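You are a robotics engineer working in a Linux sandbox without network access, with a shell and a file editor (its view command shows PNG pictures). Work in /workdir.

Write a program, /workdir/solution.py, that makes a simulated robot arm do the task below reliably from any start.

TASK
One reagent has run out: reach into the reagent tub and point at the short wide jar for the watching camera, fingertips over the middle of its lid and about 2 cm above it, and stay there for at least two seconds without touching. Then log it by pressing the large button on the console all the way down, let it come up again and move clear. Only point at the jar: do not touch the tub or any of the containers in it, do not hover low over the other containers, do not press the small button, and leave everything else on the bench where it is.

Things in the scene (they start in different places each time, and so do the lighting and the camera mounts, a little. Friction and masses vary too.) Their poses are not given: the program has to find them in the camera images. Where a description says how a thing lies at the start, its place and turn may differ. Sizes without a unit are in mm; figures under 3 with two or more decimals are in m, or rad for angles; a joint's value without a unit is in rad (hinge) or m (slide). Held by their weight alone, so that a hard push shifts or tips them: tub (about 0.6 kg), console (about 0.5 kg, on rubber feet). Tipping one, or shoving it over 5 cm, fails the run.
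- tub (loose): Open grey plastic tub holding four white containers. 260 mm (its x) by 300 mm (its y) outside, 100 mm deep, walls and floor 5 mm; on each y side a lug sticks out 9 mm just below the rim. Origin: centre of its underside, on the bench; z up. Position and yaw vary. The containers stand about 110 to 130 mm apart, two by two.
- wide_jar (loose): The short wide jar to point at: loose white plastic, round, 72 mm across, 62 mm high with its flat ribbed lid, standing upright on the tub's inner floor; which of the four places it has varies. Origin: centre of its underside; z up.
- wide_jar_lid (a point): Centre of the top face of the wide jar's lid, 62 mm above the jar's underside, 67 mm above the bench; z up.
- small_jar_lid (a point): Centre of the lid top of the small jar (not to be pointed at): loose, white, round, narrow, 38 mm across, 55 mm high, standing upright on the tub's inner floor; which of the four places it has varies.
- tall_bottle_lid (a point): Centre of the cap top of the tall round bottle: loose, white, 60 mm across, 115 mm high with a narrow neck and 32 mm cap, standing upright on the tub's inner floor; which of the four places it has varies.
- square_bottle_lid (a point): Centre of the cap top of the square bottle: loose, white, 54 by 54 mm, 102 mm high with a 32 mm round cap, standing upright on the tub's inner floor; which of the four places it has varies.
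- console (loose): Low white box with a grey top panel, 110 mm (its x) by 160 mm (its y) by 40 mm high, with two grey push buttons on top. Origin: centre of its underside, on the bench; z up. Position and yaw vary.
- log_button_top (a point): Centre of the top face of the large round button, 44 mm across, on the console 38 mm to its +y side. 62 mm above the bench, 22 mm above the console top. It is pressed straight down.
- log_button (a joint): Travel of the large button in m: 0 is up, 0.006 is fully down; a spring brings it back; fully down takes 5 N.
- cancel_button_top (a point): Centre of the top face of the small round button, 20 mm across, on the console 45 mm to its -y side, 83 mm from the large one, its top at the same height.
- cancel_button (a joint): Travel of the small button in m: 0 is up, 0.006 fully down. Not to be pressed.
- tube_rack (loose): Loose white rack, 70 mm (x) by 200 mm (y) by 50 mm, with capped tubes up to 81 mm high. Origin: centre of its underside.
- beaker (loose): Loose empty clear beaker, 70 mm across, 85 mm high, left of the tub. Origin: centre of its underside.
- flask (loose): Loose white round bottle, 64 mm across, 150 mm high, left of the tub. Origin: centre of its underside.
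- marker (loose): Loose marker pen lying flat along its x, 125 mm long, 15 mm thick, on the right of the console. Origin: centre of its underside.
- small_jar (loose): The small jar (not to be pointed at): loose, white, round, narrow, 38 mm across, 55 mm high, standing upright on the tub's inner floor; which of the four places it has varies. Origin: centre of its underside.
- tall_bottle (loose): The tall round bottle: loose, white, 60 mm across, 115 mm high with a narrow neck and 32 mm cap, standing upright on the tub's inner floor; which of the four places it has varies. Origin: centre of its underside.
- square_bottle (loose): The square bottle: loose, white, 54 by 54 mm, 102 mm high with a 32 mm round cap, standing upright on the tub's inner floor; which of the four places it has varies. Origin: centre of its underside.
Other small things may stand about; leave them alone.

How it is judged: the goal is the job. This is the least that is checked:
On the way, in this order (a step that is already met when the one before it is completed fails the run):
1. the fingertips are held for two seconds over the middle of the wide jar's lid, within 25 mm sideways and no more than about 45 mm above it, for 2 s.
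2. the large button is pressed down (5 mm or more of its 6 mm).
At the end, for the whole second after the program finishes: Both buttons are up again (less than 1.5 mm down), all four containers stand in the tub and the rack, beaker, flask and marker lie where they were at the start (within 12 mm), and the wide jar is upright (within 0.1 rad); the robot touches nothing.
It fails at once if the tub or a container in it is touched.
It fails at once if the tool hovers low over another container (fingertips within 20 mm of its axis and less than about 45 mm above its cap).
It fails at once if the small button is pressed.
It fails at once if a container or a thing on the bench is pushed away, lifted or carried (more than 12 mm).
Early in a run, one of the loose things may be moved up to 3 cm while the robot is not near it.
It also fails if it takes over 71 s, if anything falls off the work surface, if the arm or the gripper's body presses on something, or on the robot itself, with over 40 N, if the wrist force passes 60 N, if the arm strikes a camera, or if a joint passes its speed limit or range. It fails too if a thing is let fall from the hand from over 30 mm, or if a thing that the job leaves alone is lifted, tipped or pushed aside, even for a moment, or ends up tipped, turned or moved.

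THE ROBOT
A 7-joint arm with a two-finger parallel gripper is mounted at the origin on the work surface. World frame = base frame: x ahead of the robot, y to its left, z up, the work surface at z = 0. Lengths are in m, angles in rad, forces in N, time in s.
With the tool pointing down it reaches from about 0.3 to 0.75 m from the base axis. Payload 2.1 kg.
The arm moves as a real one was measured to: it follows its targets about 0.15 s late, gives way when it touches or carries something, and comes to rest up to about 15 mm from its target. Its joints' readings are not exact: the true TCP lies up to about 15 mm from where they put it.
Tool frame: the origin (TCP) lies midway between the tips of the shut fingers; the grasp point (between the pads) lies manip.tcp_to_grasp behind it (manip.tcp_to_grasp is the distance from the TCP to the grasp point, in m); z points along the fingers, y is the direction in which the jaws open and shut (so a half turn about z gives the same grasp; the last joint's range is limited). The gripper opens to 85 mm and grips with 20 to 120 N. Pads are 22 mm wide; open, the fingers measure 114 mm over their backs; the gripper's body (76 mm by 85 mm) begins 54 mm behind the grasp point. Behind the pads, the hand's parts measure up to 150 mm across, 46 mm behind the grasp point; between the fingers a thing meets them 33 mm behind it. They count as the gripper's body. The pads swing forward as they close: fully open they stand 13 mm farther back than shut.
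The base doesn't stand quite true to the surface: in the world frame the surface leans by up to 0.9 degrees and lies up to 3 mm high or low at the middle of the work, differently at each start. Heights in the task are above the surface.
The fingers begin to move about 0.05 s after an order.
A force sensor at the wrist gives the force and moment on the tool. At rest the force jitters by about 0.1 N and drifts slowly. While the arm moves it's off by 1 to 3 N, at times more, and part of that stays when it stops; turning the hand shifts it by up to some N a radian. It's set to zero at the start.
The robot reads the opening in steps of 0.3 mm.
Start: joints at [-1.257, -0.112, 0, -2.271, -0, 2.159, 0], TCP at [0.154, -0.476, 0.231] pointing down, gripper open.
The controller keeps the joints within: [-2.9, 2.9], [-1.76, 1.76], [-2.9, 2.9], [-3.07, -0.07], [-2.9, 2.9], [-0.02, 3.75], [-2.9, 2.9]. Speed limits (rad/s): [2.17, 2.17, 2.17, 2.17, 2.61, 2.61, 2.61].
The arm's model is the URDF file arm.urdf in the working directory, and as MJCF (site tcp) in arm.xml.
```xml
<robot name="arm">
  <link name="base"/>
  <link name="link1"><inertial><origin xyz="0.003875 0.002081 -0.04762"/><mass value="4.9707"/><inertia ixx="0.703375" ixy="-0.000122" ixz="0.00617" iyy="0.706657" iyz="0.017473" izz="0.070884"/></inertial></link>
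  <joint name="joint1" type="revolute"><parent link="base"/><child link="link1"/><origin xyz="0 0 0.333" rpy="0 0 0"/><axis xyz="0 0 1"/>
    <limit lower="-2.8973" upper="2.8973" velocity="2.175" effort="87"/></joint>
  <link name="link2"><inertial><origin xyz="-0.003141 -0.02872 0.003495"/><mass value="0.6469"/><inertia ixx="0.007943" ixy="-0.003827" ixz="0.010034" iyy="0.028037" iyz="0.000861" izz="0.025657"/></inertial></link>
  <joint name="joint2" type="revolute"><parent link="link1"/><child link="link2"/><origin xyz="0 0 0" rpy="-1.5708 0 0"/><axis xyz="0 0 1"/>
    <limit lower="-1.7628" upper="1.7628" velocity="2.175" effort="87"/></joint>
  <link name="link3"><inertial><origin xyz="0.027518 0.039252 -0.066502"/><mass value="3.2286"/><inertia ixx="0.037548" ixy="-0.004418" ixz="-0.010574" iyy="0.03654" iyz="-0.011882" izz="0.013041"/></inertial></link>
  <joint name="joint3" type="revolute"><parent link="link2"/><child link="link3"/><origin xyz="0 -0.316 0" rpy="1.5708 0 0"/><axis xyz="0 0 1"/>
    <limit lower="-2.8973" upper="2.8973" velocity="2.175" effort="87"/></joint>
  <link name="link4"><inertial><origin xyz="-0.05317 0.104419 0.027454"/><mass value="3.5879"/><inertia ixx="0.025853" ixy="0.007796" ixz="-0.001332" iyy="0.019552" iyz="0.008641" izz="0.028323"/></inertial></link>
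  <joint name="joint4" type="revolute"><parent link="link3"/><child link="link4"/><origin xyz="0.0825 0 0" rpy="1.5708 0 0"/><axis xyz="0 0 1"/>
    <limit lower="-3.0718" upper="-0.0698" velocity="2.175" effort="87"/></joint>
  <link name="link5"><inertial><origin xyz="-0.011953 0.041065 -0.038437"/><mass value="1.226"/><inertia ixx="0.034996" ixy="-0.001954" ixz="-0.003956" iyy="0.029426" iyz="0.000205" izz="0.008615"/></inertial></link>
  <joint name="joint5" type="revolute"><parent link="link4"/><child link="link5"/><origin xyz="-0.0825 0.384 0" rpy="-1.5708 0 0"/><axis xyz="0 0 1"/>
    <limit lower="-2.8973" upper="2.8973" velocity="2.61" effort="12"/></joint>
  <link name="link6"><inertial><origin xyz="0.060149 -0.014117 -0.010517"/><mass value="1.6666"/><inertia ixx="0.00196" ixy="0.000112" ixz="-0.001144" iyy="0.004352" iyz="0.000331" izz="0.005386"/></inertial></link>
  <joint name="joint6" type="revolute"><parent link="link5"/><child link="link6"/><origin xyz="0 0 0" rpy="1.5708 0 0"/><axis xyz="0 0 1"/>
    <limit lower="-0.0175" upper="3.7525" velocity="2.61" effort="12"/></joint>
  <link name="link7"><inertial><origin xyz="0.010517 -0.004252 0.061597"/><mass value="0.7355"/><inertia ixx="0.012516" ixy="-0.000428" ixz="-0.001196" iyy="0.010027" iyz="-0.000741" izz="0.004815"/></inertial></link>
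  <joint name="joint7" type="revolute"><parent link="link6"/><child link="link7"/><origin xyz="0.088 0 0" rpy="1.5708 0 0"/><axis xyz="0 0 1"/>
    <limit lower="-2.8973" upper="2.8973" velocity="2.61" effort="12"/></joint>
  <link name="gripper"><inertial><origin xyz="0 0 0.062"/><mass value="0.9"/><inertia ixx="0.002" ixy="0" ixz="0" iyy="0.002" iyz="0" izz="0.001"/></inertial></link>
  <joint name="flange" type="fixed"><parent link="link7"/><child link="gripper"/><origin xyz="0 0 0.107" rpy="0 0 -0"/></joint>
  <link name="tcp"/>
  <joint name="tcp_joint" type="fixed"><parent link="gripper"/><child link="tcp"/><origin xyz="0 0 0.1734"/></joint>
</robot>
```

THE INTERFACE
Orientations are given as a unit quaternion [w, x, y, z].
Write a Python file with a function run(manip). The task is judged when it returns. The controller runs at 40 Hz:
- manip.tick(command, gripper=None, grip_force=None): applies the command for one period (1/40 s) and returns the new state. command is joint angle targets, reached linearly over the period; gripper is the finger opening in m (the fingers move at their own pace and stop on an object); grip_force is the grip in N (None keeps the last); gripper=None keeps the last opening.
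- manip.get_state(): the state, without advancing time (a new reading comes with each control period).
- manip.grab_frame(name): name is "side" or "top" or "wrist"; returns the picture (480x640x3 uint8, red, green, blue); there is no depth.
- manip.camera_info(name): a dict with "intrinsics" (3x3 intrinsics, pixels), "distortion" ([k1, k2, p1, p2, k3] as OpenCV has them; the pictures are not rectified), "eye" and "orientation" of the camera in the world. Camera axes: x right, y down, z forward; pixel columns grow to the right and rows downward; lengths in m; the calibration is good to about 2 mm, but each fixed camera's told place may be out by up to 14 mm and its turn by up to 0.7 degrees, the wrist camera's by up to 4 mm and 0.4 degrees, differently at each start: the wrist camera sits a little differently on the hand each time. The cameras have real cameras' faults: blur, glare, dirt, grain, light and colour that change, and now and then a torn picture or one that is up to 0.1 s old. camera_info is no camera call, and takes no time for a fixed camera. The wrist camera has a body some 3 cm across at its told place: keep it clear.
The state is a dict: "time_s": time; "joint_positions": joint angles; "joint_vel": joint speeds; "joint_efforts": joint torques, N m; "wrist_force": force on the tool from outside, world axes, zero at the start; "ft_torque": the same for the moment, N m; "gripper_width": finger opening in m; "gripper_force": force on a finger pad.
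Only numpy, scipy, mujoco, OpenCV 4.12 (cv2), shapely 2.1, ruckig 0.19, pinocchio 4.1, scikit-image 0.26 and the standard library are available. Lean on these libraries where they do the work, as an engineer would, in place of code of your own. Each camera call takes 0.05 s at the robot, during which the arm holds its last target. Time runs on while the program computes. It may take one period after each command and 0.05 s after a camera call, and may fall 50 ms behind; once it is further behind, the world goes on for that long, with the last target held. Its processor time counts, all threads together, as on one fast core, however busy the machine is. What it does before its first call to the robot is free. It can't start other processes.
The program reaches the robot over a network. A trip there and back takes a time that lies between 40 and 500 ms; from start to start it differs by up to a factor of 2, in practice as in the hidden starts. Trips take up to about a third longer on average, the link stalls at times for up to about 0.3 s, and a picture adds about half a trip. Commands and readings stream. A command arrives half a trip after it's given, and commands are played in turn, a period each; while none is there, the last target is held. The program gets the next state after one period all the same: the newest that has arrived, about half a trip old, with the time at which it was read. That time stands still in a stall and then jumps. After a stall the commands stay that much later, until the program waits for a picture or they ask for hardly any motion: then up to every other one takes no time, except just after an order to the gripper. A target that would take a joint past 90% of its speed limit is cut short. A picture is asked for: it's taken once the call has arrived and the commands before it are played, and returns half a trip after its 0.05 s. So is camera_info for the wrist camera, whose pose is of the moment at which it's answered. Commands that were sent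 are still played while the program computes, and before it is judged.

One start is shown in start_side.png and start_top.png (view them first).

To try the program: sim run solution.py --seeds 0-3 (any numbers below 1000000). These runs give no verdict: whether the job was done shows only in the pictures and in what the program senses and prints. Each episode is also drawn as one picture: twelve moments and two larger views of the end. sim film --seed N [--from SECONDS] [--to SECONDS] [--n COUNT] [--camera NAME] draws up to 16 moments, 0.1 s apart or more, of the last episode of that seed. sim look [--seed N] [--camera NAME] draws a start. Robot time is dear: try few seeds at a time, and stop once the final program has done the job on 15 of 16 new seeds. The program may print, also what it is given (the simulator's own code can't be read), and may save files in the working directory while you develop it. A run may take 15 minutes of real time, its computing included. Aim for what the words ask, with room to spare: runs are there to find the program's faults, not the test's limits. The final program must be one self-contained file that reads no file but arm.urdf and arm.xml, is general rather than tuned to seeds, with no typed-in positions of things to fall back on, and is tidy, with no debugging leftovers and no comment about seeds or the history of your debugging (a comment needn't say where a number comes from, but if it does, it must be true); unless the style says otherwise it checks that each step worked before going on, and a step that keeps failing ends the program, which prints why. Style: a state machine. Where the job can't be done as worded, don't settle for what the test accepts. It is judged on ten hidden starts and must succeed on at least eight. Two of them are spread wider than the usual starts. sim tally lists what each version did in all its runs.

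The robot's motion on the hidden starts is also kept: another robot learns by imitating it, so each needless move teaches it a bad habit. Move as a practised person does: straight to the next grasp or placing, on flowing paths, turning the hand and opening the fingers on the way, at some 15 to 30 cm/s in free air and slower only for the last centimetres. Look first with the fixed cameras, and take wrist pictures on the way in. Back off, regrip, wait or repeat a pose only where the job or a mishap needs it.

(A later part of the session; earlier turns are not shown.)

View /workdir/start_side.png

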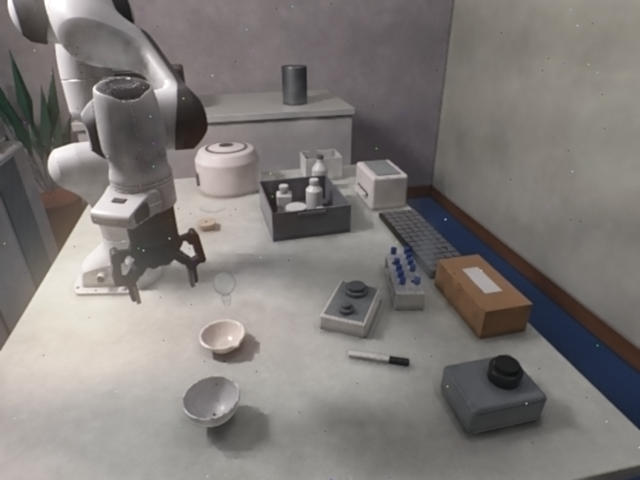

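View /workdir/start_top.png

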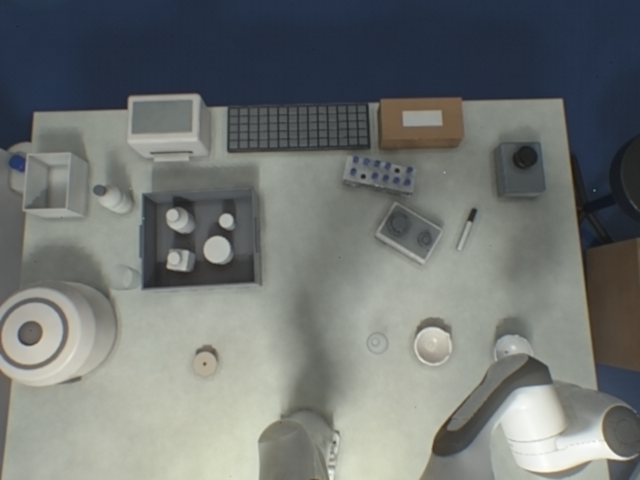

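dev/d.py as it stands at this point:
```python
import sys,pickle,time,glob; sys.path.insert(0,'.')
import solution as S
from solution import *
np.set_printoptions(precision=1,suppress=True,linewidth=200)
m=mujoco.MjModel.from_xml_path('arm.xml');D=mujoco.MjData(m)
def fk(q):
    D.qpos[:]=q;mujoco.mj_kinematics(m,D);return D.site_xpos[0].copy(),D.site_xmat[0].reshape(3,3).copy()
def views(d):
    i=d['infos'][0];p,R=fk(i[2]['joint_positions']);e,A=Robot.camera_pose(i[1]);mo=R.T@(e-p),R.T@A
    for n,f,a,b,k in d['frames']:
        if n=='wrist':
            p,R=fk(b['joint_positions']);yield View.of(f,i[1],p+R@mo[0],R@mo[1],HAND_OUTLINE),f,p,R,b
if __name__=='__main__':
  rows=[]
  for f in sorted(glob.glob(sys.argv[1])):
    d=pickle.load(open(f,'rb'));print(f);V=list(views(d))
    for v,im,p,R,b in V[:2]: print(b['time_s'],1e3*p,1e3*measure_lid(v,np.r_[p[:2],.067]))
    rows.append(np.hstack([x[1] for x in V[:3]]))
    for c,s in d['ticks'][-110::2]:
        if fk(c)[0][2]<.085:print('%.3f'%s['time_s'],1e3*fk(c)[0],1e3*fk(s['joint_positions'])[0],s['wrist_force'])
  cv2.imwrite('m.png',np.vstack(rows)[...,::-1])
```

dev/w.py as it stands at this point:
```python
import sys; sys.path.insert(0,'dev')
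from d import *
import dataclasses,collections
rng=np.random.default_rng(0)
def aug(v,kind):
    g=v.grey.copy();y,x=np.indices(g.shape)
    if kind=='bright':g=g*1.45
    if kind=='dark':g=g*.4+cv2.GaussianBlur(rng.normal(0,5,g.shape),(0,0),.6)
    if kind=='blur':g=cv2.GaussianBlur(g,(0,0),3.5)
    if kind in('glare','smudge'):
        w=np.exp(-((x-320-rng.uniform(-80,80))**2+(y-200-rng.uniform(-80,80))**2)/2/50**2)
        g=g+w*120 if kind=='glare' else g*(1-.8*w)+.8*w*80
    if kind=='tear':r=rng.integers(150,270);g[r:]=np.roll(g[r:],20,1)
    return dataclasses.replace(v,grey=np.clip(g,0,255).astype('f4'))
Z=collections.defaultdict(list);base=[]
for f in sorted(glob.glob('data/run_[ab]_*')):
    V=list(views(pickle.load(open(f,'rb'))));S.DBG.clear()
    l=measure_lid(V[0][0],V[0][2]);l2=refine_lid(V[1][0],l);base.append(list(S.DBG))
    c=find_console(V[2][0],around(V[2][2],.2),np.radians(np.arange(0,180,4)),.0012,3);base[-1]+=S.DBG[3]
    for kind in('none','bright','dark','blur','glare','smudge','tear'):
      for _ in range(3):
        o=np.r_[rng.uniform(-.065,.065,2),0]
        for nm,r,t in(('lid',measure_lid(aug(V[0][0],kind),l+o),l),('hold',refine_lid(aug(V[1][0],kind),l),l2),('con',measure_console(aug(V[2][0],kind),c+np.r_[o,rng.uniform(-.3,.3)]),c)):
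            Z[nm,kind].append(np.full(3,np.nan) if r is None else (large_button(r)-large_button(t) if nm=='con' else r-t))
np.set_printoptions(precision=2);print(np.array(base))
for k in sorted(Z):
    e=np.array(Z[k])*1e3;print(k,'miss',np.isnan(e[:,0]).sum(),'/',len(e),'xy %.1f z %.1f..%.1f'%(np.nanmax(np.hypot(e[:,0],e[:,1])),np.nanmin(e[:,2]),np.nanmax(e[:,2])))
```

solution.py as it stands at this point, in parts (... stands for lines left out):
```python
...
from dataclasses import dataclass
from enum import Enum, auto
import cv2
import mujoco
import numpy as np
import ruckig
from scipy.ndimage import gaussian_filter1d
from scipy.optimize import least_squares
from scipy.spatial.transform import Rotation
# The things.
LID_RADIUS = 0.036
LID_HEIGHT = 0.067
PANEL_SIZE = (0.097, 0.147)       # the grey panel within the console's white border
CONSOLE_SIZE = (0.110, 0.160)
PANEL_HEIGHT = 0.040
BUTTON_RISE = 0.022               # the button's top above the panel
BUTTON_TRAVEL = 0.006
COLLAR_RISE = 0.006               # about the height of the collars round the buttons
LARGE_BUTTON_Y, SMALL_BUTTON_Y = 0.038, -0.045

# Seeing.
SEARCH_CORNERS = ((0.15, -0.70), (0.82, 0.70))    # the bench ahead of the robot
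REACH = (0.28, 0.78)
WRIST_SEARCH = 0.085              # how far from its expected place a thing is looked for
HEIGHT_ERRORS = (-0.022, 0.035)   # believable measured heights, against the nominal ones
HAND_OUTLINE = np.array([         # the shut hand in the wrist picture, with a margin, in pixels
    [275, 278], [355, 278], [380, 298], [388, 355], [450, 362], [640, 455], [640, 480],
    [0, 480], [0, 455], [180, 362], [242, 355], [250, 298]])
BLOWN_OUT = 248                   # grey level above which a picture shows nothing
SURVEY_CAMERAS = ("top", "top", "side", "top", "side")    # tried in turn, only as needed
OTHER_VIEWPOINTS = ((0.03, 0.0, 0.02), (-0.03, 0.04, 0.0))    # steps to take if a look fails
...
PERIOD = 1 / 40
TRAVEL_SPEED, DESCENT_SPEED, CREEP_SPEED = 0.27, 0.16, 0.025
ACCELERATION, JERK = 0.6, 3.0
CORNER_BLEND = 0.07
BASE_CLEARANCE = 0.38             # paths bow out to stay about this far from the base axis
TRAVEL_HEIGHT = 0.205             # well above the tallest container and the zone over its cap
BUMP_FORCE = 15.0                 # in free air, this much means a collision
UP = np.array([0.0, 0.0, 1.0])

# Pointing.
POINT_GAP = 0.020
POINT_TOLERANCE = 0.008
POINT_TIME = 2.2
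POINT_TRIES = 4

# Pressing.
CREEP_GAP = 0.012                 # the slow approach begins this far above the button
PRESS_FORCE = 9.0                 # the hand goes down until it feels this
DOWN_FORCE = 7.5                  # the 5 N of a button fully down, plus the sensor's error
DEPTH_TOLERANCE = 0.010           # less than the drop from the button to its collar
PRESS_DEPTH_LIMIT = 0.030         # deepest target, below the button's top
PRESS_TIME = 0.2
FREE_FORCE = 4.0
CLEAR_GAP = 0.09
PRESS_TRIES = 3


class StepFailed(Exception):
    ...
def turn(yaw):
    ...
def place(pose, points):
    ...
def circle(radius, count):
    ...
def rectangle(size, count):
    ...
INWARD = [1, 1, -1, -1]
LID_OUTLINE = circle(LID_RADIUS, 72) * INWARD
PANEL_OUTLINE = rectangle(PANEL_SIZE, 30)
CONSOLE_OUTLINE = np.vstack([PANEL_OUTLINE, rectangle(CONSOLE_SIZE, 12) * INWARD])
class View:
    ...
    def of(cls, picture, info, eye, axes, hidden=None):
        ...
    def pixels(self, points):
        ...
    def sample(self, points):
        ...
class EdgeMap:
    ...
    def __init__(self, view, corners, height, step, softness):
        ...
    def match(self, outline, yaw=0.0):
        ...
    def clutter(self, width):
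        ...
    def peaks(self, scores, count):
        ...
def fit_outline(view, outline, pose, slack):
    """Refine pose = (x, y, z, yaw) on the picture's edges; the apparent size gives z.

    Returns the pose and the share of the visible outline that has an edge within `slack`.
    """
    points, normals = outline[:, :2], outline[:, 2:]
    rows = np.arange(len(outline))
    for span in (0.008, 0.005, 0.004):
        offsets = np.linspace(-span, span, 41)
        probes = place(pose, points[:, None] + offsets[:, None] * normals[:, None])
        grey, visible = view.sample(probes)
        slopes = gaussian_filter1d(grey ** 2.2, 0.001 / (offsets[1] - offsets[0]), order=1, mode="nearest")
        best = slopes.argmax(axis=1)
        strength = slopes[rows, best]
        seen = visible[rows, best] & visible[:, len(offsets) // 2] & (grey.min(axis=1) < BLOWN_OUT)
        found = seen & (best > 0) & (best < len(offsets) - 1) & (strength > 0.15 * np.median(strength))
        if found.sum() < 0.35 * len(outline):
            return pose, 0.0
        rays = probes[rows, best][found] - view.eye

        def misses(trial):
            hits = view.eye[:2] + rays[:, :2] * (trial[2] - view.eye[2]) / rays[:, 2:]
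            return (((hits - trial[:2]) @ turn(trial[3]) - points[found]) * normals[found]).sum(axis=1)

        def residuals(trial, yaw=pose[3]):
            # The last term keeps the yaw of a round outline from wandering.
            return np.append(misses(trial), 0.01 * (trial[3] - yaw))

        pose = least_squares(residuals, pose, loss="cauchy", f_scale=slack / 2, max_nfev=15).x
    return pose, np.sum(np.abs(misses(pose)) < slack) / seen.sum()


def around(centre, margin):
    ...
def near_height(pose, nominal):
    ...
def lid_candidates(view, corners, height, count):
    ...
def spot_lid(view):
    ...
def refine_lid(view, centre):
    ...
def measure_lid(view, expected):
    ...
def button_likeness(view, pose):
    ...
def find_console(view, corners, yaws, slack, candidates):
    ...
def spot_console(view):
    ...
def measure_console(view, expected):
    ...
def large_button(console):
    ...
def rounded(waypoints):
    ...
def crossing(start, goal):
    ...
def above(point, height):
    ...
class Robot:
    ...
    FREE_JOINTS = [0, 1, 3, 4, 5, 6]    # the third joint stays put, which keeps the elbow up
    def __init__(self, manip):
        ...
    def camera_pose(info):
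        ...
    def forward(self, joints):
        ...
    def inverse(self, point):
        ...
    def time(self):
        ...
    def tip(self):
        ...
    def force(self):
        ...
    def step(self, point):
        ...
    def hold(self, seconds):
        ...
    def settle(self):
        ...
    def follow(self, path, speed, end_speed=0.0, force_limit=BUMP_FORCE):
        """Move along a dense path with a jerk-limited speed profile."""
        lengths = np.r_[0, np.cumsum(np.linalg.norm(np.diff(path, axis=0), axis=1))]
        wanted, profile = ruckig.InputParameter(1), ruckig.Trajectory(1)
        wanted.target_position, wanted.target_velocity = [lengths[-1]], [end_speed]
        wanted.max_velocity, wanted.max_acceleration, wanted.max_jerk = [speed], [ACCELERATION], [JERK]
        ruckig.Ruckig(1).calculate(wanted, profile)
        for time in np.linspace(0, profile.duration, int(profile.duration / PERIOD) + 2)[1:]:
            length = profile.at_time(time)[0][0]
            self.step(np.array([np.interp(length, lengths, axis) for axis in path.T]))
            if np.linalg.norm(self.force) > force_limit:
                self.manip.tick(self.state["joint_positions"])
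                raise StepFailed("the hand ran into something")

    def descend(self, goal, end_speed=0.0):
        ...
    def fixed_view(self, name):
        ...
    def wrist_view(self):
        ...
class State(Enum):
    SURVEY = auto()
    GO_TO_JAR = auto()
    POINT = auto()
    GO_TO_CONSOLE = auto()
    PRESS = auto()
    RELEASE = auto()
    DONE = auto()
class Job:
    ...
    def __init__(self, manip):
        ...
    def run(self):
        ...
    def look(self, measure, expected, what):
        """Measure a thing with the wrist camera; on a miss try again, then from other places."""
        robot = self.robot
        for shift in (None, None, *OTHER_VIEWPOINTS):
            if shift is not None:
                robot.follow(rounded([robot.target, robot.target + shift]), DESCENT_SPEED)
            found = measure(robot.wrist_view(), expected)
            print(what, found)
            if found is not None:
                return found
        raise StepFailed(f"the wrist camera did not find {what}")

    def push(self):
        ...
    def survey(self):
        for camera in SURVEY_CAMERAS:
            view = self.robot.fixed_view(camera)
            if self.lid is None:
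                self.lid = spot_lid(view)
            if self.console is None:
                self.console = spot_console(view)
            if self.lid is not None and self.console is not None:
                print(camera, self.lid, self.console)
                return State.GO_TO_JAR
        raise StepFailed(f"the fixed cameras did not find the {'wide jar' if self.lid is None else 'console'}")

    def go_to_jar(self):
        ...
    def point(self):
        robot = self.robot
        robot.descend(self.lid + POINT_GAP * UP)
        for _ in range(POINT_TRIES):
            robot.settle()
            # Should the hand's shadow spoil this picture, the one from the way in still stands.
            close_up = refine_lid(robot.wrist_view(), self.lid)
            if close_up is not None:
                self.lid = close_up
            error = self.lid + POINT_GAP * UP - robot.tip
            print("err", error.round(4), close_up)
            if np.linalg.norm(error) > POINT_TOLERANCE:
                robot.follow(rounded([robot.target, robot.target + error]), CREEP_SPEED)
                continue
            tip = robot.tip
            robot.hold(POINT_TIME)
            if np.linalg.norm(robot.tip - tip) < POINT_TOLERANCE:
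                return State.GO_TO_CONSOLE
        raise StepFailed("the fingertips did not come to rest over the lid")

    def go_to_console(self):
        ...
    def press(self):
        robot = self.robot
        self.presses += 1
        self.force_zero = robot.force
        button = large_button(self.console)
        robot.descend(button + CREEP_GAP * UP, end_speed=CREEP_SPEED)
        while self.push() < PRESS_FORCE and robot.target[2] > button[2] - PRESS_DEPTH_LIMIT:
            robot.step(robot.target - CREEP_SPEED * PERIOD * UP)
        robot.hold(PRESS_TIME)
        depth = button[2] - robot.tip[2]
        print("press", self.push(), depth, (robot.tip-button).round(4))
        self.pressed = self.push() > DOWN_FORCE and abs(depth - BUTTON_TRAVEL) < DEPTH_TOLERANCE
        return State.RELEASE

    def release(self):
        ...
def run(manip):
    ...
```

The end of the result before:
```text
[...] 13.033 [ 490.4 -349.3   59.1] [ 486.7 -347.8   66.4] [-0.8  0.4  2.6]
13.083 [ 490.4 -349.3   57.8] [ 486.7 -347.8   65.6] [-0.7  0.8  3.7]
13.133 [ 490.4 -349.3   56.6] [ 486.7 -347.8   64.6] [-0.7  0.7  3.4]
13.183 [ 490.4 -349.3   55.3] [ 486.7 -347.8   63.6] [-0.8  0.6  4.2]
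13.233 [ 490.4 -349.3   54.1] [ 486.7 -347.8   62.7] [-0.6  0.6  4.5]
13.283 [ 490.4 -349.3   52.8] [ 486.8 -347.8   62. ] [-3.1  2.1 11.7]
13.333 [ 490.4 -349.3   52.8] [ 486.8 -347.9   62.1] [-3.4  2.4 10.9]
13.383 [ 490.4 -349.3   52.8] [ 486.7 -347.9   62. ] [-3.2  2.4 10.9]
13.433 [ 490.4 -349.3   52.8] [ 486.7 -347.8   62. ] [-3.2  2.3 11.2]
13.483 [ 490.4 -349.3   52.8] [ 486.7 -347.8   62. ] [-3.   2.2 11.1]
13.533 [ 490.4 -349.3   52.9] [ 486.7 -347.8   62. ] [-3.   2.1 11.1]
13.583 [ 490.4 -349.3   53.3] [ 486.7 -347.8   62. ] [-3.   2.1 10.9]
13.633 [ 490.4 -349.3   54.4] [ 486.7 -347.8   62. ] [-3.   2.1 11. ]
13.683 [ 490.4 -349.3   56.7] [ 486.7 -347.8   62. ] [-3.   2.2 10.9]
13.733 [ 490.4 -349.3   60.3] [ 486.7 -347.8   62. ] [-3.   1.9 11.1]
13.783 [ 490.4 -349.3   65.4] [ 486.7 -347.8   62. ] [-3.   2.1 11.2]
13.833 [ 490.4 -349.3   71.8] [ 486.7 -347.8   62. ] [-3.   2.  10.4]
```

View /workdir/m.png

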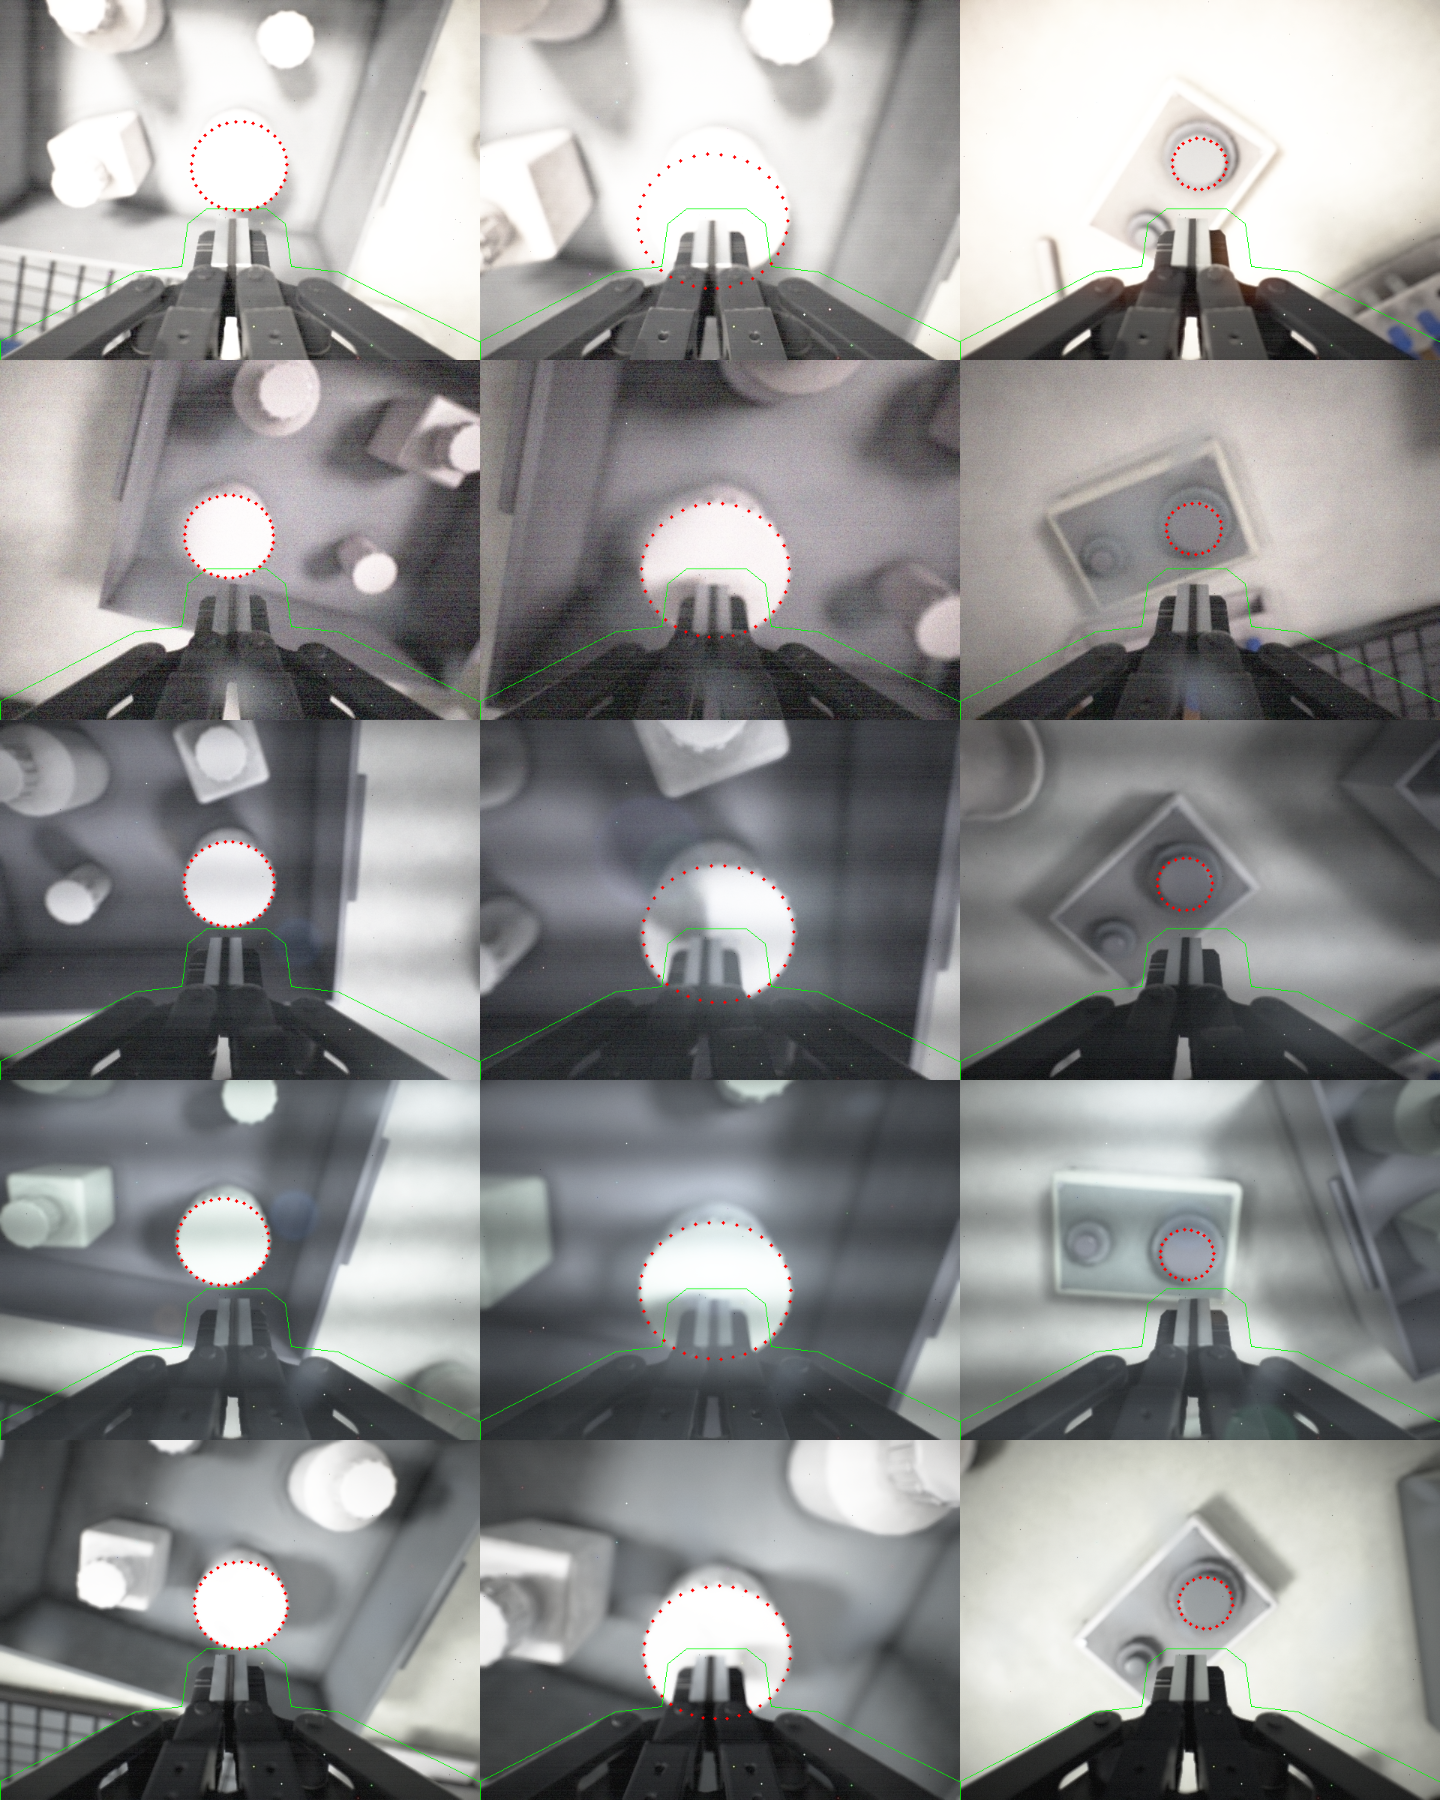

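```bash
cd /workdir; python - <<'E'
import re
s=open('solution.py').read()
def rep(a,b):
    global s
    assert s.count(a)==1,a
    s=s.replace(a,b)
s=re.sub(r'^ *DBG\.append.*\n','',s,flags=re.M);rep('\nDBG=[]\n','\n')
rep('''        if found.sum() < 0.35 * len(outline):
''','''        # Edges on one side only cannot tell the size from the place.
        if found.sum() < 0.35 * len(outline) or np.linalg.norm(normals[found].mean(axis=0)) > 0.6:
''')
rep("            print(what, found)\n","");rep("                print(camera, self.lid, self.console)\n","")
rep('''            print("err", error.round(4), close_up)\n''','')
rep('''        print("press", self.push(), depth, (robot.tip-button).round(4))\n''','')
rep('''            # Should the hand's shadow spoil this picture, the one from the way in still stands.
''','''            # Should shadow or glare spoil this picture, the one from the way in still stands.
''')
rep("            if close_up is not None:\n","            if close_up is not None and np.linalg.norm(close_up - self.lid) < CLOSE_UP_CHANGE:\n")
rep("POINT_TIME = 2.2","CLOSE_UP_CHANGE = 0.015           # the most that a close-up may differ from the look before it\nPOINT_TIME = 2.2")
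rep('''                return State.GO_TO_CONSOLE
''','''                offset = 1000 * (robot.tip - self.lid)
                print(f"Pointed from {offset[2]:.0f} mm above the lid, {np.hypot(*offset[:2]):.0f} mm off its middle.")
                return State.GO_TO_CONSOLE
''')
rep("DEPTH_TOLERANCE = 0.010           # less than the drop from the button to its collar\n","DOWN_DEPTHS = (-0.010, 0.013)     # where the hand may stop; deeper, it has missed the button\n")
rep("BUTTON_TRAVEL = 0.006\n","")
rep("        self.pressed = self.push() > DOWN_FORCE and abs(depth - BUTTON_TRAVEL) < DEPTH_TOLERANCE\n",
'''        self.pressed = self.push() > DOWN_FORCE and DOWN_DEPTHS[0] < depth < DOWN_DEPTHS[1]
        print(f"Pressed with {self.push():.1f} N, {1000 * depth:.0f} mm below the button's top as seen.")
''')
rep("                self.manip.tick(self.state[\"joint_positions\"])\n","                self.follow(rounded([self.target, self.tip]), DESCENT_SPEED, force_limit=np.inf)\n")
rep('''            if self.lid is not None and self.console is not None:
                return State.GO_TO_JAR
        raise StepFailed(f"the fixed cameras did not find the {'wide jar' if self.lid is None else 'console'}")''','''            if self.lid is not None and self.console is not None:
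                return State.GO_TO_JAR
        missing = "the wide jar" if self.lid is None else "the console"
        raise StepFailed(f"the fixed cameras did not find {missing}")''')
open('solution.py','w').write(s)
E
cat solution.py
sed -i 's/^import solution as S$/import solution as S; S.DBG=[]/' dev/d.py; sed -i 's/run_\[ab\]_/run_[abc]_/; s/;base\[-1\]+=S.DBG\[3\]//; s/l2=refine_lid(V\[1\]\[0\],l);/l2=refine_lid(V[1][0],l);print(f,l2);l2=l if l2 is None else l2;/' dev/w.py; python dev/w.py | grep -E 'data|none|bright'
(cat solution.py; cat <<'E'
TAG='f'
_ml,_mc,_n=measure_lid,measure_console,[0,0]
def measure_lid(v,e):
    _n[0]+=1; r=_ml(v,e); print('lid look',_n[0],r)
    return None if _n[0]<4 else r+[.004,0,.012]
def measure_console(v,e):
    _n[1]+=1; r=_mc(v,e); print('console look',_n[1],r)
    return r+[0,0,.032,0] if _n[1]==1 else r
E
cat dev/rec.py) > dev/_f.py; sim run dev/_f.py --seeds 5
```

```text
"""Point at the wide jar in the reagent tub, then press the console's large button.

The top camera finds the jar and the console. The wrist camera measures each of them again on
the way in, relative to the hand, which cancels the errors of the fixed camera and of the joint
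readings. The wrist force tells when the button is fully down. Units are m, rad, N and s.
"""
from dataclasses import dataclass
from enum import Enum, auto

import cv2
import mujoco
import numpy as np
import ruckig
from scipy.ndimage import gaussian_filter1d
from scipy.optimize import least_squares
from scipy.spatial.transform import Rotation

# The things.
LID_RADIUS = 0.036
LID_HEIGHT = 0.067
PANEL_SIZE = (0.097, 0.147)       # the grey panel within the console's white border
CONSOLE_SIZE = (0.110, 0.160)
PANEL_HEIGHT = 0.040
BUTTON_RISE = 0.022               # the button's top above the panel
COLLAR_RISE = 0.006               # about the height of the collars round the buttons
LARGE_BUTTON_Y, SMALL_BUTTON_Y = 0.038, -0.045

# Seeing.
SEARCH_CORNERS = ((0.15, -0.70), (0.82, 0.70))    # the bench ahead of the robot
REACH = (0.28, 0.78)
WRIST_SEARCH = 0.085              # how far from its expected place a thing is looked for
HEIGHT_ERRORS = (-0.022, 0.035)   # believable measured heights, against the nominal ones
HAND_OUTLINE = np.array([         # the shut hand in the wrist picture, with a margin, in pixels
    [275, 278], [355, 278], [380, 298], [388, 355], [450, 362], [640, 455], [640, 480],
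    [0, 480], [0, 455], [180, 362], [242, 355], [250, 298]])
BLOWN_OUT = 248                   # grey level above which a picture shows nothing
SURVEY_CAMERAS = ("top", "top", "side", "top", "side")    # tried in turn, only as needed
OTHER_VIEWPOINTS = ((0.03, 0.0, 0.02), (-0.03, 0.04, 0.0))    # steps to take if a look fails

# Moving.
PERIOD = 1 / 40
TRAVEL_SPEED, DESCENT_SPEED, CREEP_SPEED = 0.27, 0.16, 0.025
ACCELERATION, JERK = 0.6, 3.0
CORNER_BLEND = 0.07
BASE_CLEARANCE = 0.38             # paths bow out to stay about this far from the base axis
TRAVEL_HEIGHT = 0.205             # well above the tallest container and the zone over its cap
BUMP_FORCE = 15.0                 # in free air, this much means a collision
UP = np.array([0.0, 0.0, 1.0])

# Pointing.
POINT_GAP = 0.020
POINT_TOLERANCE = 0.008
CLOSE_UP_CHANGE = 0.015           # the most that a close-up may differ from the look before it
POINT_TIME = 2.2
POINT_TRIES = 4

# Pressing.
CREEP_GAP = 0.012                 # the slow approach begins this far above the button
PRESS_FORCE = 9.0                 # the hand goes down until it feels this
DOWN_FORCE = 7.5                  # the 5 N of a button fully down, plus the sensor's error
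DOWN_DEPTHS = (-0.010, 0.013)     # where the hand may stop; deeper, it has missed the button
PRESS_DEPTH_LIMIT = 0.030         # deepest target, below the button's top
PRESS_TIME = 0.2
FREE_FORCE = 4.0
CLEAR_GAP = 0.09
PRESS_TRIES = 3


class StepFailed(Exception):
    """A step of the job could not be done; the message says why."""


# ---------------------------------------------------------------------------------- seeing

def turn(yaw):
    return np.array([[np.cos(yaw), -np.sin(yaw)], [np.sin(yaw), np.cos(yaw)]])


def place(pose, points):
    """World points of flat model points at pose = (x, y, z, yaw)."""
    xy = points @ turn(pose[3]).T + pose[:2]
    return np.concatenate([xy, np.full(xy.shape[:-1] + (1,), pose[2])], axis=-1)


def circle(radius, count):
    """An outline: rows of (x, y, outward normal x, outward normal y)."""
    angles = np.linspace(0, 2 * np.pi, count, endpoint=False)
    normals = np.c_[np.cos(angles), np.sin(angles)]
    return np.c_[radius * normals, normals]


def rectangle(size, count):
    """An outline with `count` points on each side."""
    along = np.linspace(-0.92, 0.92, count)[:, None]
    return np.vstack([np.c_[(normal + along * normal[::-1]) * size / 2, np.tile(normal, (count, 1))]
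                      for normal in np.array([[1.0, 0], [-1, 0], [0, 1], [0, -1]])])


# In these outlines the normals point from dark to bright.
INWARD = [1, 1, -1, -1]
LID_OUTLINE = circle(LID_RADIUS, 72) * INWARD
PANEL_OUTLINE = rectangle(PANEL_SIZE, 30)
CONSOLE_OUTLINE = np.vstack([PANEL_OUTLINE, rectangle(CONSOLE_SIZE, 12) * INWARD])


@dataclass
class View:
    """A grey picture and the camera that took it."""
    grey: np.ndarray
    intrinsics: np.ndarray
    distortion: np.ndarray
    eye: np.ndarray
    axes: np.ndarray
    unhidden: np.ndarray

    @classmethod
    def of(cls, picture, info, eye, axes, hidden=None):
        grey = cv2.GaussianBlur(cv2.cvtColor(picture, cv2.COLOR_RGB2GRAY).astype(np.float32), (0, 0), 0.6)
        unhidden = np.zeros(grey.shape, np.uint8)
        unhidden[4:-4, 4:-4] = 1
        if hidden is not None:
            cv2.fillPoly(unhidden, [hidden], 0)
        return cls(grey, np.asarray(info["intrinsics"], float), np.asarray(info["distortion"], float),
                   eye, axes, unhidden)

    def pixels(self, points):
        local = (points - self.eye) @ self.axes
        xy = local[..., :2] / local[..., 2:]
        r2 = xy[..., :1] ** 2 + xy[..., 1:] ** 2
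        k1, k2, _, _, k3 = self.distortion
        xy = xy * (1 + r2 * (k1 + r2 * (k2 + r2 * k3)))
        return (xy * self.intrinsics.diagonal()[:2] + self.intrinsics[:2, 2]).astype(np.float32)

    def sample(self, points):
        """Brightness and visibility at a two-dimensional array of world points."""
        pixels = self.pixels(points)
        return (cv2.remap(self.grey, pixels, None, cv2.INTER_LINEAR, borderMode=cv2.BORDER_REPLICATE),
                cv2.remap(self.unhidden, pixels, None, cv2.INTER_NEAREST) > 0)


class EdgeMap:
    """Edge directions of a view, laid out on a level plane, for matching outlines."""

    def __init__(self, view, corners, height, step, softness):
        low, high = corners
        x, y = np.meshgrid(np.arange(low[0], high[0], step), np.arange(low[1], high[1], step))
        self.points = np.dstack([x, y, np.full_like(x, height)])
        self.step = step
        grey, visible = view.sample(self.points)
        image = cv2.GaussianBlur(np.log(grey + 10), (0, 0), 0.7)
        slopes = [cv2.Sobel(image, -1, *order, scale=1 / 8) * visible for order in ((1, 0), (0, 1))]
        norm = np.sqrt(slopes[0] ** 2 + slopes[1] ** 2 + softness ** 2)
        self.field = [slope / norm for slope in slopes]

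    def match(self, outline, yaw=0.0):
        """For each cell, how well the outline centred there fits: 1 is perfect."""
        cells = np.round(outline[:, :2] @ turn(yaw).T / self.step).astype(int)
        normals = outline[:, 2:] @ turn(yaw).T / len(outline)
        half = np.abs(cells).max()
        kernels = np.zeros((2, 2 * half + 1, 2 * half + 1), np.float32)
        for kernel, weights in zip(kernels, normals.T):
            np.add.at(kernel, (cells[:, 1] + half, cells[:, 0] + half), weights)
        return sum(cv2.filter2D(part, -1, kernel, borderType=cv2.BORDER_CONSTANT)
                   for part, kernel in zip(self.field, kernels))

    def clutter(self, width):
        """For each cell, the mean edge strength in a square around it."""
        cells = int(width / self.step) | 1
        return cv2.blur(np.hypot(*self.field), (cells, cells))

    def peaks(self, scores, count):
        """The best cells within the arm's reach, some way apart."""
        distance = np.hypot(self.points[..., 0], self.points[..., 1])
        scores = np.where((distance > REACH[0]) & (distance < REACH[1]), scores, -1).astype(np.float32)
        for _ in range(count):
            row, column = np.unravel_index(scores.argmax(), scores.shape)
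            yield row, column
            cv2.circle(scores, (int(column), int(row)), int(0.02 / self.step), -1, cv2.FILLED)


def fit_outline(view, outline, pose, slack):
    """Refine pose = (x, y, z, yaw) on the picture's edges; the apparent size gives z.

    Returns the pose and the share of the visible outline that has an edge within `slack`.
    """
    points, normals = outline[:, :2], outline[:, 2:]
    rows = np.arange(len(outline))
    for span in (0.008, 0.005, 0.004):
        offsets = np.linspace(-span, span, 41)
        probes = place(pose, points[:, None] + offsets[:, None] * normals[:, None])
        grey, visible = view.sample(probes)
        slopes = gaussian_filter1d(grey ** 2.2, 0.001 / (offsets[1] - offsets[0]), order=1, mode="nearest")
        best = slopes.argmax(axis=1)
        strength = slopes[rows, best]
        seen = visible[rows, best] & visible[:, len(offsets) // 2] & (grey.min(axis=1) < BLOWN_OUT)
        found = seen & (best > 0) & (best < len(offsets) - 1) & (strength > 0.15 * np.median(strength))
        # Edges on one side only cannot tell the size from the place.
        if found.sum() < 0.35 * len(outline) or np.linalg.norm(normals[found].mean(axis=0)) > 0.6:
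            return pose, 0.0
        rays = probes[rows, best][found] - view.eye

        def misses(trial):
            hits = view.eye[:2] + rays[:, :2] * (trial[2] - view.eye[2]) / rays[:, 2:]
            return (((hits - trial[:2]) @ turn(trial[3]) - points[found]) * normals[found]).sum(axis=1)

        def residuals(trial, yaw=pose[3]):
            # The last term keeps the yaw of a round outline from wandering.
            return np.append(misses(trial), 0.01 * (trial[3] - yaw))

        pose = least_squares(residuals, pose, loss="cauchy", f_scale=slack / 2, max_nfev=15).x
    return pose, np.sum(np.abs(misses(pose)) < slack) / seen.sum()


def around(centre, margin):
    return centre[:2] - margin, centre[:2] + margin


def near_height(pose, nominal):
    return HEIGHT_ERRORS[0] < pose[2] - nominal < HEIGHT_ERRORS[1]


def lid_candidates(view, corners, height, count):
    """(score, centre) of the places most like the wide jar's lid: a plain disc on a dark ground."""
    edges = EdgeMap(view, corners, height, 0.0025, softness=0.04)
    scores = edges.match(LID_OUTLINE) - edges.clutter(1.2 * LID_RADIUS)
    return [(scores[cell], edges.points[cell]) for cell in edges.peaks(scores, count)]


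def spot_lid(view):
    """Centre of the wide jar's lid in a fixed camera's view, or None."""
    [(score, centre)] = lid_candidates(view, SEARCH_CORNERS, LID_HEIGHT, 1)
    return centre if score > 0.5 else None


def refine_lid(view, centre):
    """Centre of the lid in a wrist view, in three dimensions, from a close guess; or None."""
    # On the camera's side the lid's edge merges with the jar's white wall: leave that arc out.
    away = (centre - view.eye)[:2]
    arc = LID_OUTLINE[LID_OUTLINE[:, :2] @ away > -0.5 * LID_RADIUS * np.linalg.norm(away)]
    pose, support = fit_outline(view, arc, np.append(centre, 0.0), slack=0.001)
    return pose[:3] if support > 0.7 and near_height(pose, LID_HEIGHT) else None


def measure_lid(view, expected):
    """Centre of the lid in a wrist view, searched for around `expected`; or None."""
    corners = around(expected, WRIST_SEARCH + LID_RADIUS)
    candidates = [candidate for offset in (-0.012, 0.003, 0.018)
                  for candidate in lid_candidates(view, corners, LID_HEIGHT + offset, 3)]
    for _, centre in sorted(candidates, key=lambda candidate: -candidate[0]):
        lid = refine_lid(view, centre)
        if lid is not None and np.linalg.norm((lid - expected)[:2]) < WRIST_SEARCH:
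            return lid
    return None


def button_likeness(view, pose):
    """Correlation of the panel's dark lines with the rims of the two buttons as `pose` puts them."""
    grid = np.dstack(np.meshgrid(np.linspace(-0.044, 0.044, 45), np.linspace(-0.068, 0.068, 69)))
    to_large = np.linalg.norm(grid - [0, LARGE_BUTTON_Y], axis=2)
    to_small = np.linalg.norm(grid - [0, SMALL_BUTTON_Y], axis=2)
    rims = ((to_large > 0.018) & (to_large < 0.034)) | (to_small < 0.022)
    grey, visible = view.sample(place(pose + [0, 0, COLLAR_RISE, 0], grid))
    if visible.mean() < 0.5:
        return 0.0
    grey[~visible] = np.median(grey[visible])
    image = cv2.GaussianBlur(np.log(grey + 10), (0, 0), 0.8)
    dark = cv2.morphologyEx(image, cv2.MORPH_BLACKHAT, np.ones((9, 9), np.uint8))[visible]
    if not dark.any():
        return 0.0
    return np.corrcoef(dark / (dark + dark.mean()), rims[visible])[0, 1]


def find_console(view, corners, yaws, slack, candidates):
    """Pose of the console's panel, its +y end the one with the large button, or None."""
    edges = EdgeMap(view, corners, PANEL_HEIGHT, 0.003, softness=0.015)
    scores = np.array([edges.match(CONSOLE_OUTLINE, yaw) for yaw in yaws])
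    found = []
    for row, column in edges.peaks(scores.max(axis=0), candidates):
        start = np.append(edges.points[row, column], yaws[scores[:, row, column].argmax()])
        pose, support = fit_outline(view, PANEL_OUTLINE, start, slack)
        ways = [pose, pose + [0, 0, 0, np.pi]]
        likeness = [button_likeness(view, way) for way in ways]
        if support > 0.72 and max(likeness) > max(min(likeness), 0) + 0.15:
            found.append((support + max(likeness), ways[np.argmax(likeness)]))
    return max(found, key=lambda item: item[0])[1] if found else None


def spot_console(view):
    """Pose of the console's panel in a fixed camera's view, or None."""
    pose = find_console(view, SEARCH_CORNERS, np.radians(np.arange(0, 180, 6)), slack=0.002, candidates=6)
    if pose is None:
        return None
    # From so far away the known height is better than the one that the apparent size gives.
    ray = pose[:3] - view.eye
    return np.append(view.eye + ray * (PANEL_HEIGHT - view.eye[2]) / ray[2], pose[3])


def measure_console(view, expected):
    """Pose of the console's panel in a wrist view, or None."""
    pose = find_console(view, around(expected, WRIST_SEARCH + 0.09),
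                        expected[3] + np.radians(np.arange(-24, 25, 4)), slack=0.0012, candidates=3)
    return pose if pose is not None and near_height(pose, PANEL_HEIGHT) else None


def large_button(console):
    return place(console, np.array([0.0, LARGE_BUTTON_Y])) + BUTTON_RISE * UP


# ---------------------------------------------------------------------------------- moving

def rounded(waypoints):
    """A dense path along the waypoints, with its corners rounded."""
    waypoints = np.asarray(waypoints, float)
    t = np.linspace(0, 1, 40)[:, None]
    path = [waypoints[:1]]
    last = len(waypoints) - 1
    for i in range(1, last):
        corner, cuts = waypoints[i], []
        for j in (i - 1, i + 1):
            leg = waypoints[j] - corner
            share = 1.0 if j in (0, last) else 0.5
            cuts.append(corner + leg * min(share, CORNER_BLEND / max(np.linalg.norm(leg), 1e-9)))
        path.append((1 - t) ** 2 * cuts[0] + 2 * t * (1 - t) * corner + t ** 2 * cuts[1])
    return np.vstack(path + [waypoints[-1:]])


def crossing(start, goal):
    """A dense straight path, bowed outwards if it would pass close to the base."""
    t = np.linspace(0, 1, 200)[:, None]
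    middle = (start + goal) / 2
    radius = np.linalg.norm(middle[:2])
    bow = np.append(middle[:2], 0) * max(BASE_CLEARANCE / radius - 1, 0)
    return start + t * (goal - start) + 4 * t * (1 - t) * bow


def above(point, height):
    return np.array([point[0], point[1], height])


class Robot:
    """The arm with its fingers shut and pointing down, and its cameras."""

    FREE_JOINTS = [0, 1, 3, 4, 5, 6]    # the third joint stays put, which keeps the elbow up

    def __init__(self, manip):
        self.model = mujoco.MjModel.from_xml_path("arm.xml")
        self.data = mujoco.MjData(self.model)
        self.manip = manip
        self.wrist_info = manip.camera_info("wrist")
        self.state = manip.get_state()
        self.command = np.array(self.state["joint_positions"], float)
        self.target, axes = self.forward(self.command)
        eye, camera_axes = self.camera_pose(self.wrist_info)
        self.mount = axes.T @ (eye - self.target), axes.T @ camera_axes

    @staticmethod
    def camera_pose(info):
        return (np.asarray(info["eye"], float),
                Rotation.from_quat(info["orientation"], scalar_first=True).as_matrix())

    def forward(self, joints):
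        self.data.qpos[:] = joints
        mujoco.mj_kinematics(self.model, self.data)
        site = self.data.site("tcp")
        return site.xpos.copy(), site.xmat.reshape(3, 3).copy()

    def inverse(self, point):
        """Joints for the fingertips at `point`, the hand turned along with the base."""
        c, s = point[:2] / np.linalg.norm(point[:2])
        wanted = np.array([[c, s, 0], [s, -c, 0], [0, 0, -1]])
        joints, jacobian = self.command.copy(), np.zeros((6, 7))
        for _ in range(2):
            position, axes = self.forward(joints)
            mujoco.mj_comPos(self.model, self.data)
            mujoco.mj_jacSite(self.model, self.data, jacobian[:3], jacobian[3:], self.model.site("tcp").id)
            error = np.r_[point - position, Rotation.from_matrix(wanted @ axes.T).as_rotvec()]
            joints[self.FREE_JOINTS] += np.linalg.solve(jacobian[:, self.FREE_JOINTS], error)
        if np.abs(joints - self.command).max() > 2.0 * PERIOD:
            raise StepFailed(f"the arm cannot reach {point.round(3)} smoothly")
        return joints

    @property
    def time(self):
        return self.state["time_s"]

    @property
    def tip(self):
        return self.forward(self.state["joint_positions"])[0]

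    @property
    def force(self):
        return np.asarray(self.state["wrist_force"], float)

    def step(self, point):
        self.command, self.target = self.inverse(point), point
        self.state = self.manip.tick(self.command, gripper=0.0)

    def hold(self, seconds):
        for _ in range(round(seconds / PERIOD)):
            self.step(self.target)

    def settle(self):
        """Hold the target until the fingertips have all but stopped."""
        for _ in range(round(1.0 / PERIOD)):
            time, tip = self.time, self.tip
            self.step(self.target)
            if self.time > time and np.linalg.norm(self.tip - tip) < 0.01 * (self.time - time):
                return

    def follow(self, path, speed, end_speed=0.0, force_limit=BUMP_FORCE):
        """Move along a dense path with a jerk-limited speed profile."""
        lengths = np.r_[0, np.cumsum(np.linalg.norm(np.diff(path, axis=0), axis=1))]
        wanted, profile = ruckig.InputParameter(1), ruckig.Trajectory(1)
        wanted.target_position, wanted.target_velocity = [lengths[-1]], [end_speed]
        wanted.max_velocity, wanted.max_acceleration, wanted.max_jerk = [speed], [ACCELERATION], [JERK]
        ruckig.Ruckig(1).calculate(wanted, profile)
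        for time in np.linspace(0, profile.duration, int(profile.duration / PERIOD) + 2)[1:]:
            length = profile.at_time(time)[0][0]
            self.step(np.array([np.interp(length, lengths, axis) for axis in path.T]))
            if np.linalg.norm(self.force) > force_limit:
                self.follow(rounded([self.target, self.tip]), DESCENT_SPEED, force_limit=np.inf)
                raise StepFailed("the hand ran into something")

    def descend(self, goal, end_speed=0.0):
        """Curve in over `goal` and come straight down to it."""
        self.follow(rounded([self.target, above(goal, self.target[2]), goal]), DESCENT_SPEED, end_speed)

    def fixed_view(self, name):
        info = self.manip.camera_info(name)
        return View.of(self.manip.grab_frame(name), info, *self.camera_pose(info))

    def wrist_view(self):
        picture = self.manip.grab_frame("wrist")
        self.state = self.manip.get_state()
        tip, axes = self.forward(self.state["joint_positions"])
        return View.of(picture, self.wrist_info, tip + axes @ self.mount[0], axes @ self.mount[1], HAND_OUTLINE)


# --------------------------------------------------------------------------------- the job

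class State(Enum):
    SURVEY = auto()
    GO_TO_JAR = auto()
    POINT = auto()
    GO_TO_CONSOLE = auto()
    PRESS = auto()
    RELEASE = auto()
    DONE = auto()


class Job:
    """The state machine: each handler does one step, checks it and returns the next state."""

    def __init__(self, manip):
        self.robot = Robot(manip)
        self.lid = None
        self.console = None
        self.force_zero = None
        self.pressed = False
        self.presses = 0

    def run(self):
        handlers = {
            State.SURVEY: self.survey,
            State.GO_TO_JAR: self.go_to_jar,
            State.POINT: self.point,
            State.GO_TO_CONSOLE: self.go_to_console,
            State.PRESS: self.press,
            State.RELEASE: self.release,
        }
        state = State.SURVEY
        try:
            while state is not State.DONE:
                state = handlers[state]()
            print("Done: pointed at the wide jar and logged it.")
        except StepFailed as reason:
            print(f"Gave up in {state.name}: {reason}.")

    def look(self, measure, expected, what):
        """Measure a thing with the wrist camera; on a miss try again, then from other places."""
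        robot = self.robot
        for shift in (None, None, *OTHER_VIEWPOINTS):
            if shift is not None:
                robot.follow(rounded([robot.target, robot.target + shift]), DESCENT_SPEED)
            found = measure(robot.wrist_view(), expected)
            if found is not None:
                return found
        raise StepFailed(f"the wrist camera did not find {what}")

    def push(self):
        """The force with which the fingertips press down."""
        return (self.robot.force - self.force_zero)[2]

    def survey(self):
        for camera in SURVEY_CAMERAS:
            view = self.robot.fixed_view(camera)
            if self.lid is None:
                self.lid = spot_lid(view)
            if self.console is None:
                self.console = spot_console(view)
            if self.lid is not None and self.console is not None:
                return State.GO_TO_JAR
        missing = "the wide jar" if self.lid is None else "the console"
        raise StepFailed(f"the fixed cameras did not find {missing}")

    def go_to_jar(self):
        robot = self.robot
        robot.follow(crossing(robot.target, above(self.lid, TRAVEL_HEIGHT)), TRAVEL_SPEED)
        if robot.state["gripper_width"] > 0.003:
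            raise StepFailed("the fingers did not shut")
        self.lid = self.look(measure_lid, self.lid, "the wide jar")
        return State.POINT

    def point(self):
        robot = self.robot
        robot.descend(self.lid + POINT_GAP * UP)
        for _ in range(POINT_TRIES):
            robot.settle()
            # Should shadow or glare spoil this picture, the one from the way in still stands.
            close_up = refine_lid(robot.wrist_view(), self.lid)
            if close_up is not None and np.linalg.norm(close_up - self.lid) < CLOSE_UP_CHANGE:
                self.lid = close_up
            error = self.lid + POINT_GAP * UP - robot.tip
            if np.linalg.norm(error) > POINT_TOLERANCE:
                robot.follow(rounded([robot.target, robot.target + error]), CREEP_SPEED)
                continue
            tip = robot.tip
            robot.hold(POINT_TIME)
            if np.linalg.norm(robot.tip - tip) < POINT_TOLERANCE:
                offset = 1000 * (robot.tip - self.lid)
                print(f"Pointed from {offset[2]:.0f} mm above the lid, {np.hypot(*offset[:2]):.0f} mm off its middle.")
                return State.GO_TO_CONSOLE
        raise StepFailed("the fingertips did not come to rest over the lid")

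    def go_to_console(self):
        robot = self.robot
        height = TRAVEL_HEIGHT + max(self.lid[2] - LID_HEIGHT, 0)
        goal = above(large_button(self.console), TRAVEL_HEIGHT)
        robot.follow(rounded([robot.target, above(robot.target, height), goal]), TRAVEL_SPEED)
        self.console = self.look(measure_console, self.console, "the console")
        return State.PRESS

    def press(self):
        robot = self.robot
        self.presses += 1
        self.force_zero = robot.force
        button = large_button(self.console)
        robot.descend(button + CREEP_GAP * UP, end_speed=CREEP_SPEED)
        while self.push() < PRESS_FORCE and robot.target[2] > button[2] - PRESS_DEPTH_LIMIT:
            robot.step(robot.target - CREEP_SPEED * PERIOD * UP)
        robot.hold(PRESS_TIME)
        depth = button[2] - robot.tip[2]
        self.pressed = self.push() > DOWN_FORCE and DOWN_DEPTHS[0] < depth < DOWN_DEPTHS[1]
        print(f"Pressed with {self.push():.1f} N, {1000 * depth:.0f} mm below the button's top as seen.")
        return State.RELEASE

    def release(self):
        robot = self.robot
        clear = above(robot.target, large_button(self.console)[2] + CLEAR_GAP)
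        robot.follow(rounded([robot.target, clear]), DESCENT_SPEED, force_limit=np.inf)
        robot.settle()
        if abs(self.push()) > FREE_FORCE:
            raise StepFailed("the hand did not come free of the button")
        if self.pressed:
            return State.DONE
        if self.presses == PRESS_TRIES:
            raise StepFailed(f"the button did not go fully down in {PRESS_TRIES} tries")
        self.console = self.look(measure_console, self.console, "the console")
        return State.PRESS


def run(manip):
    Job(manip).run()
data/run_a_1ac4d.pkl [0.5 0.3 0.1]
data/run_a_b231b.pkl [0.6 0.1 0.1]
data/run_a_c734b.pkl [0.6 0.2 0.1]
data/run_b_04fa4.pkl [ 0.5 -0.   0.1]
data/run_b_7547b.pkl [0.7 0.2 0.1]
data/run_b_a9db6.pkl [0.5 0.1 0.1]
data/run_b_aaaa4.pkl [0.5 0.2 0.1]
data/run_b_bbfe0.pkl [0.5 0.2 0.1]
data/run_b_fcbf2.pkl [0.6 0.2 0.1]
seed 5: ran (23.24 s, 0.49 s of it while the program computed)
  peaks (forces smoothed over 0.04 s; joint_speed as a share of its limit): {'wrist_N': 12.2, 'joint_speed': 0.34}
  printed:
    lid look 1 [0.54540433 0.34667663 0.0723404 ]
    lid look 2 [0.54456172 0.3447166  0.07335478]
    lid look 3 [0.546587   0.34547166 0.07036562]
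    lid look 4 [0.54428543 0.34557586 0.07127861]
    Pointed from 26 mm above the lid, 5 mm off its middle.
    console look 1 [ 0.55073674 -0.22934065  0.04017889  0.43047484]
    Pressed with 2.5 N, 30 mm below the button's top as seen.
    console look 2 [ 0.54940129 -0.22782594  0.0400904   0.43183354]
    Pressed with 11.9 N, 3 mm below the button's top as seen.
    Done: pointed at the wide jar and logged it.
    data/run_f_e1539.pkl
seed 5 drawn, picture: /workdir/pics/film_23_5.png
1 run
Traceback (most recent call last):
  File "/workdir/dev/w.py", line 18, in <module>
    l=measure_lid(V[0][0],V[0][2]);l2=refine_lid(V[1][0],l);print(f,l2);l2=l if l2 is None else l2;base.append(list(S.DBG))
                                      ~~~~~~~~~~^^^^^^^^^^^
  File "/workdir/solution.py", line 238, in refine_lid
    away = (centre - view.eye)[:2]
            ~~~~~~~^~~~~~~~~~
TypeError: unsupported operand type(s) for -: 'NoneType' and 'float'
```

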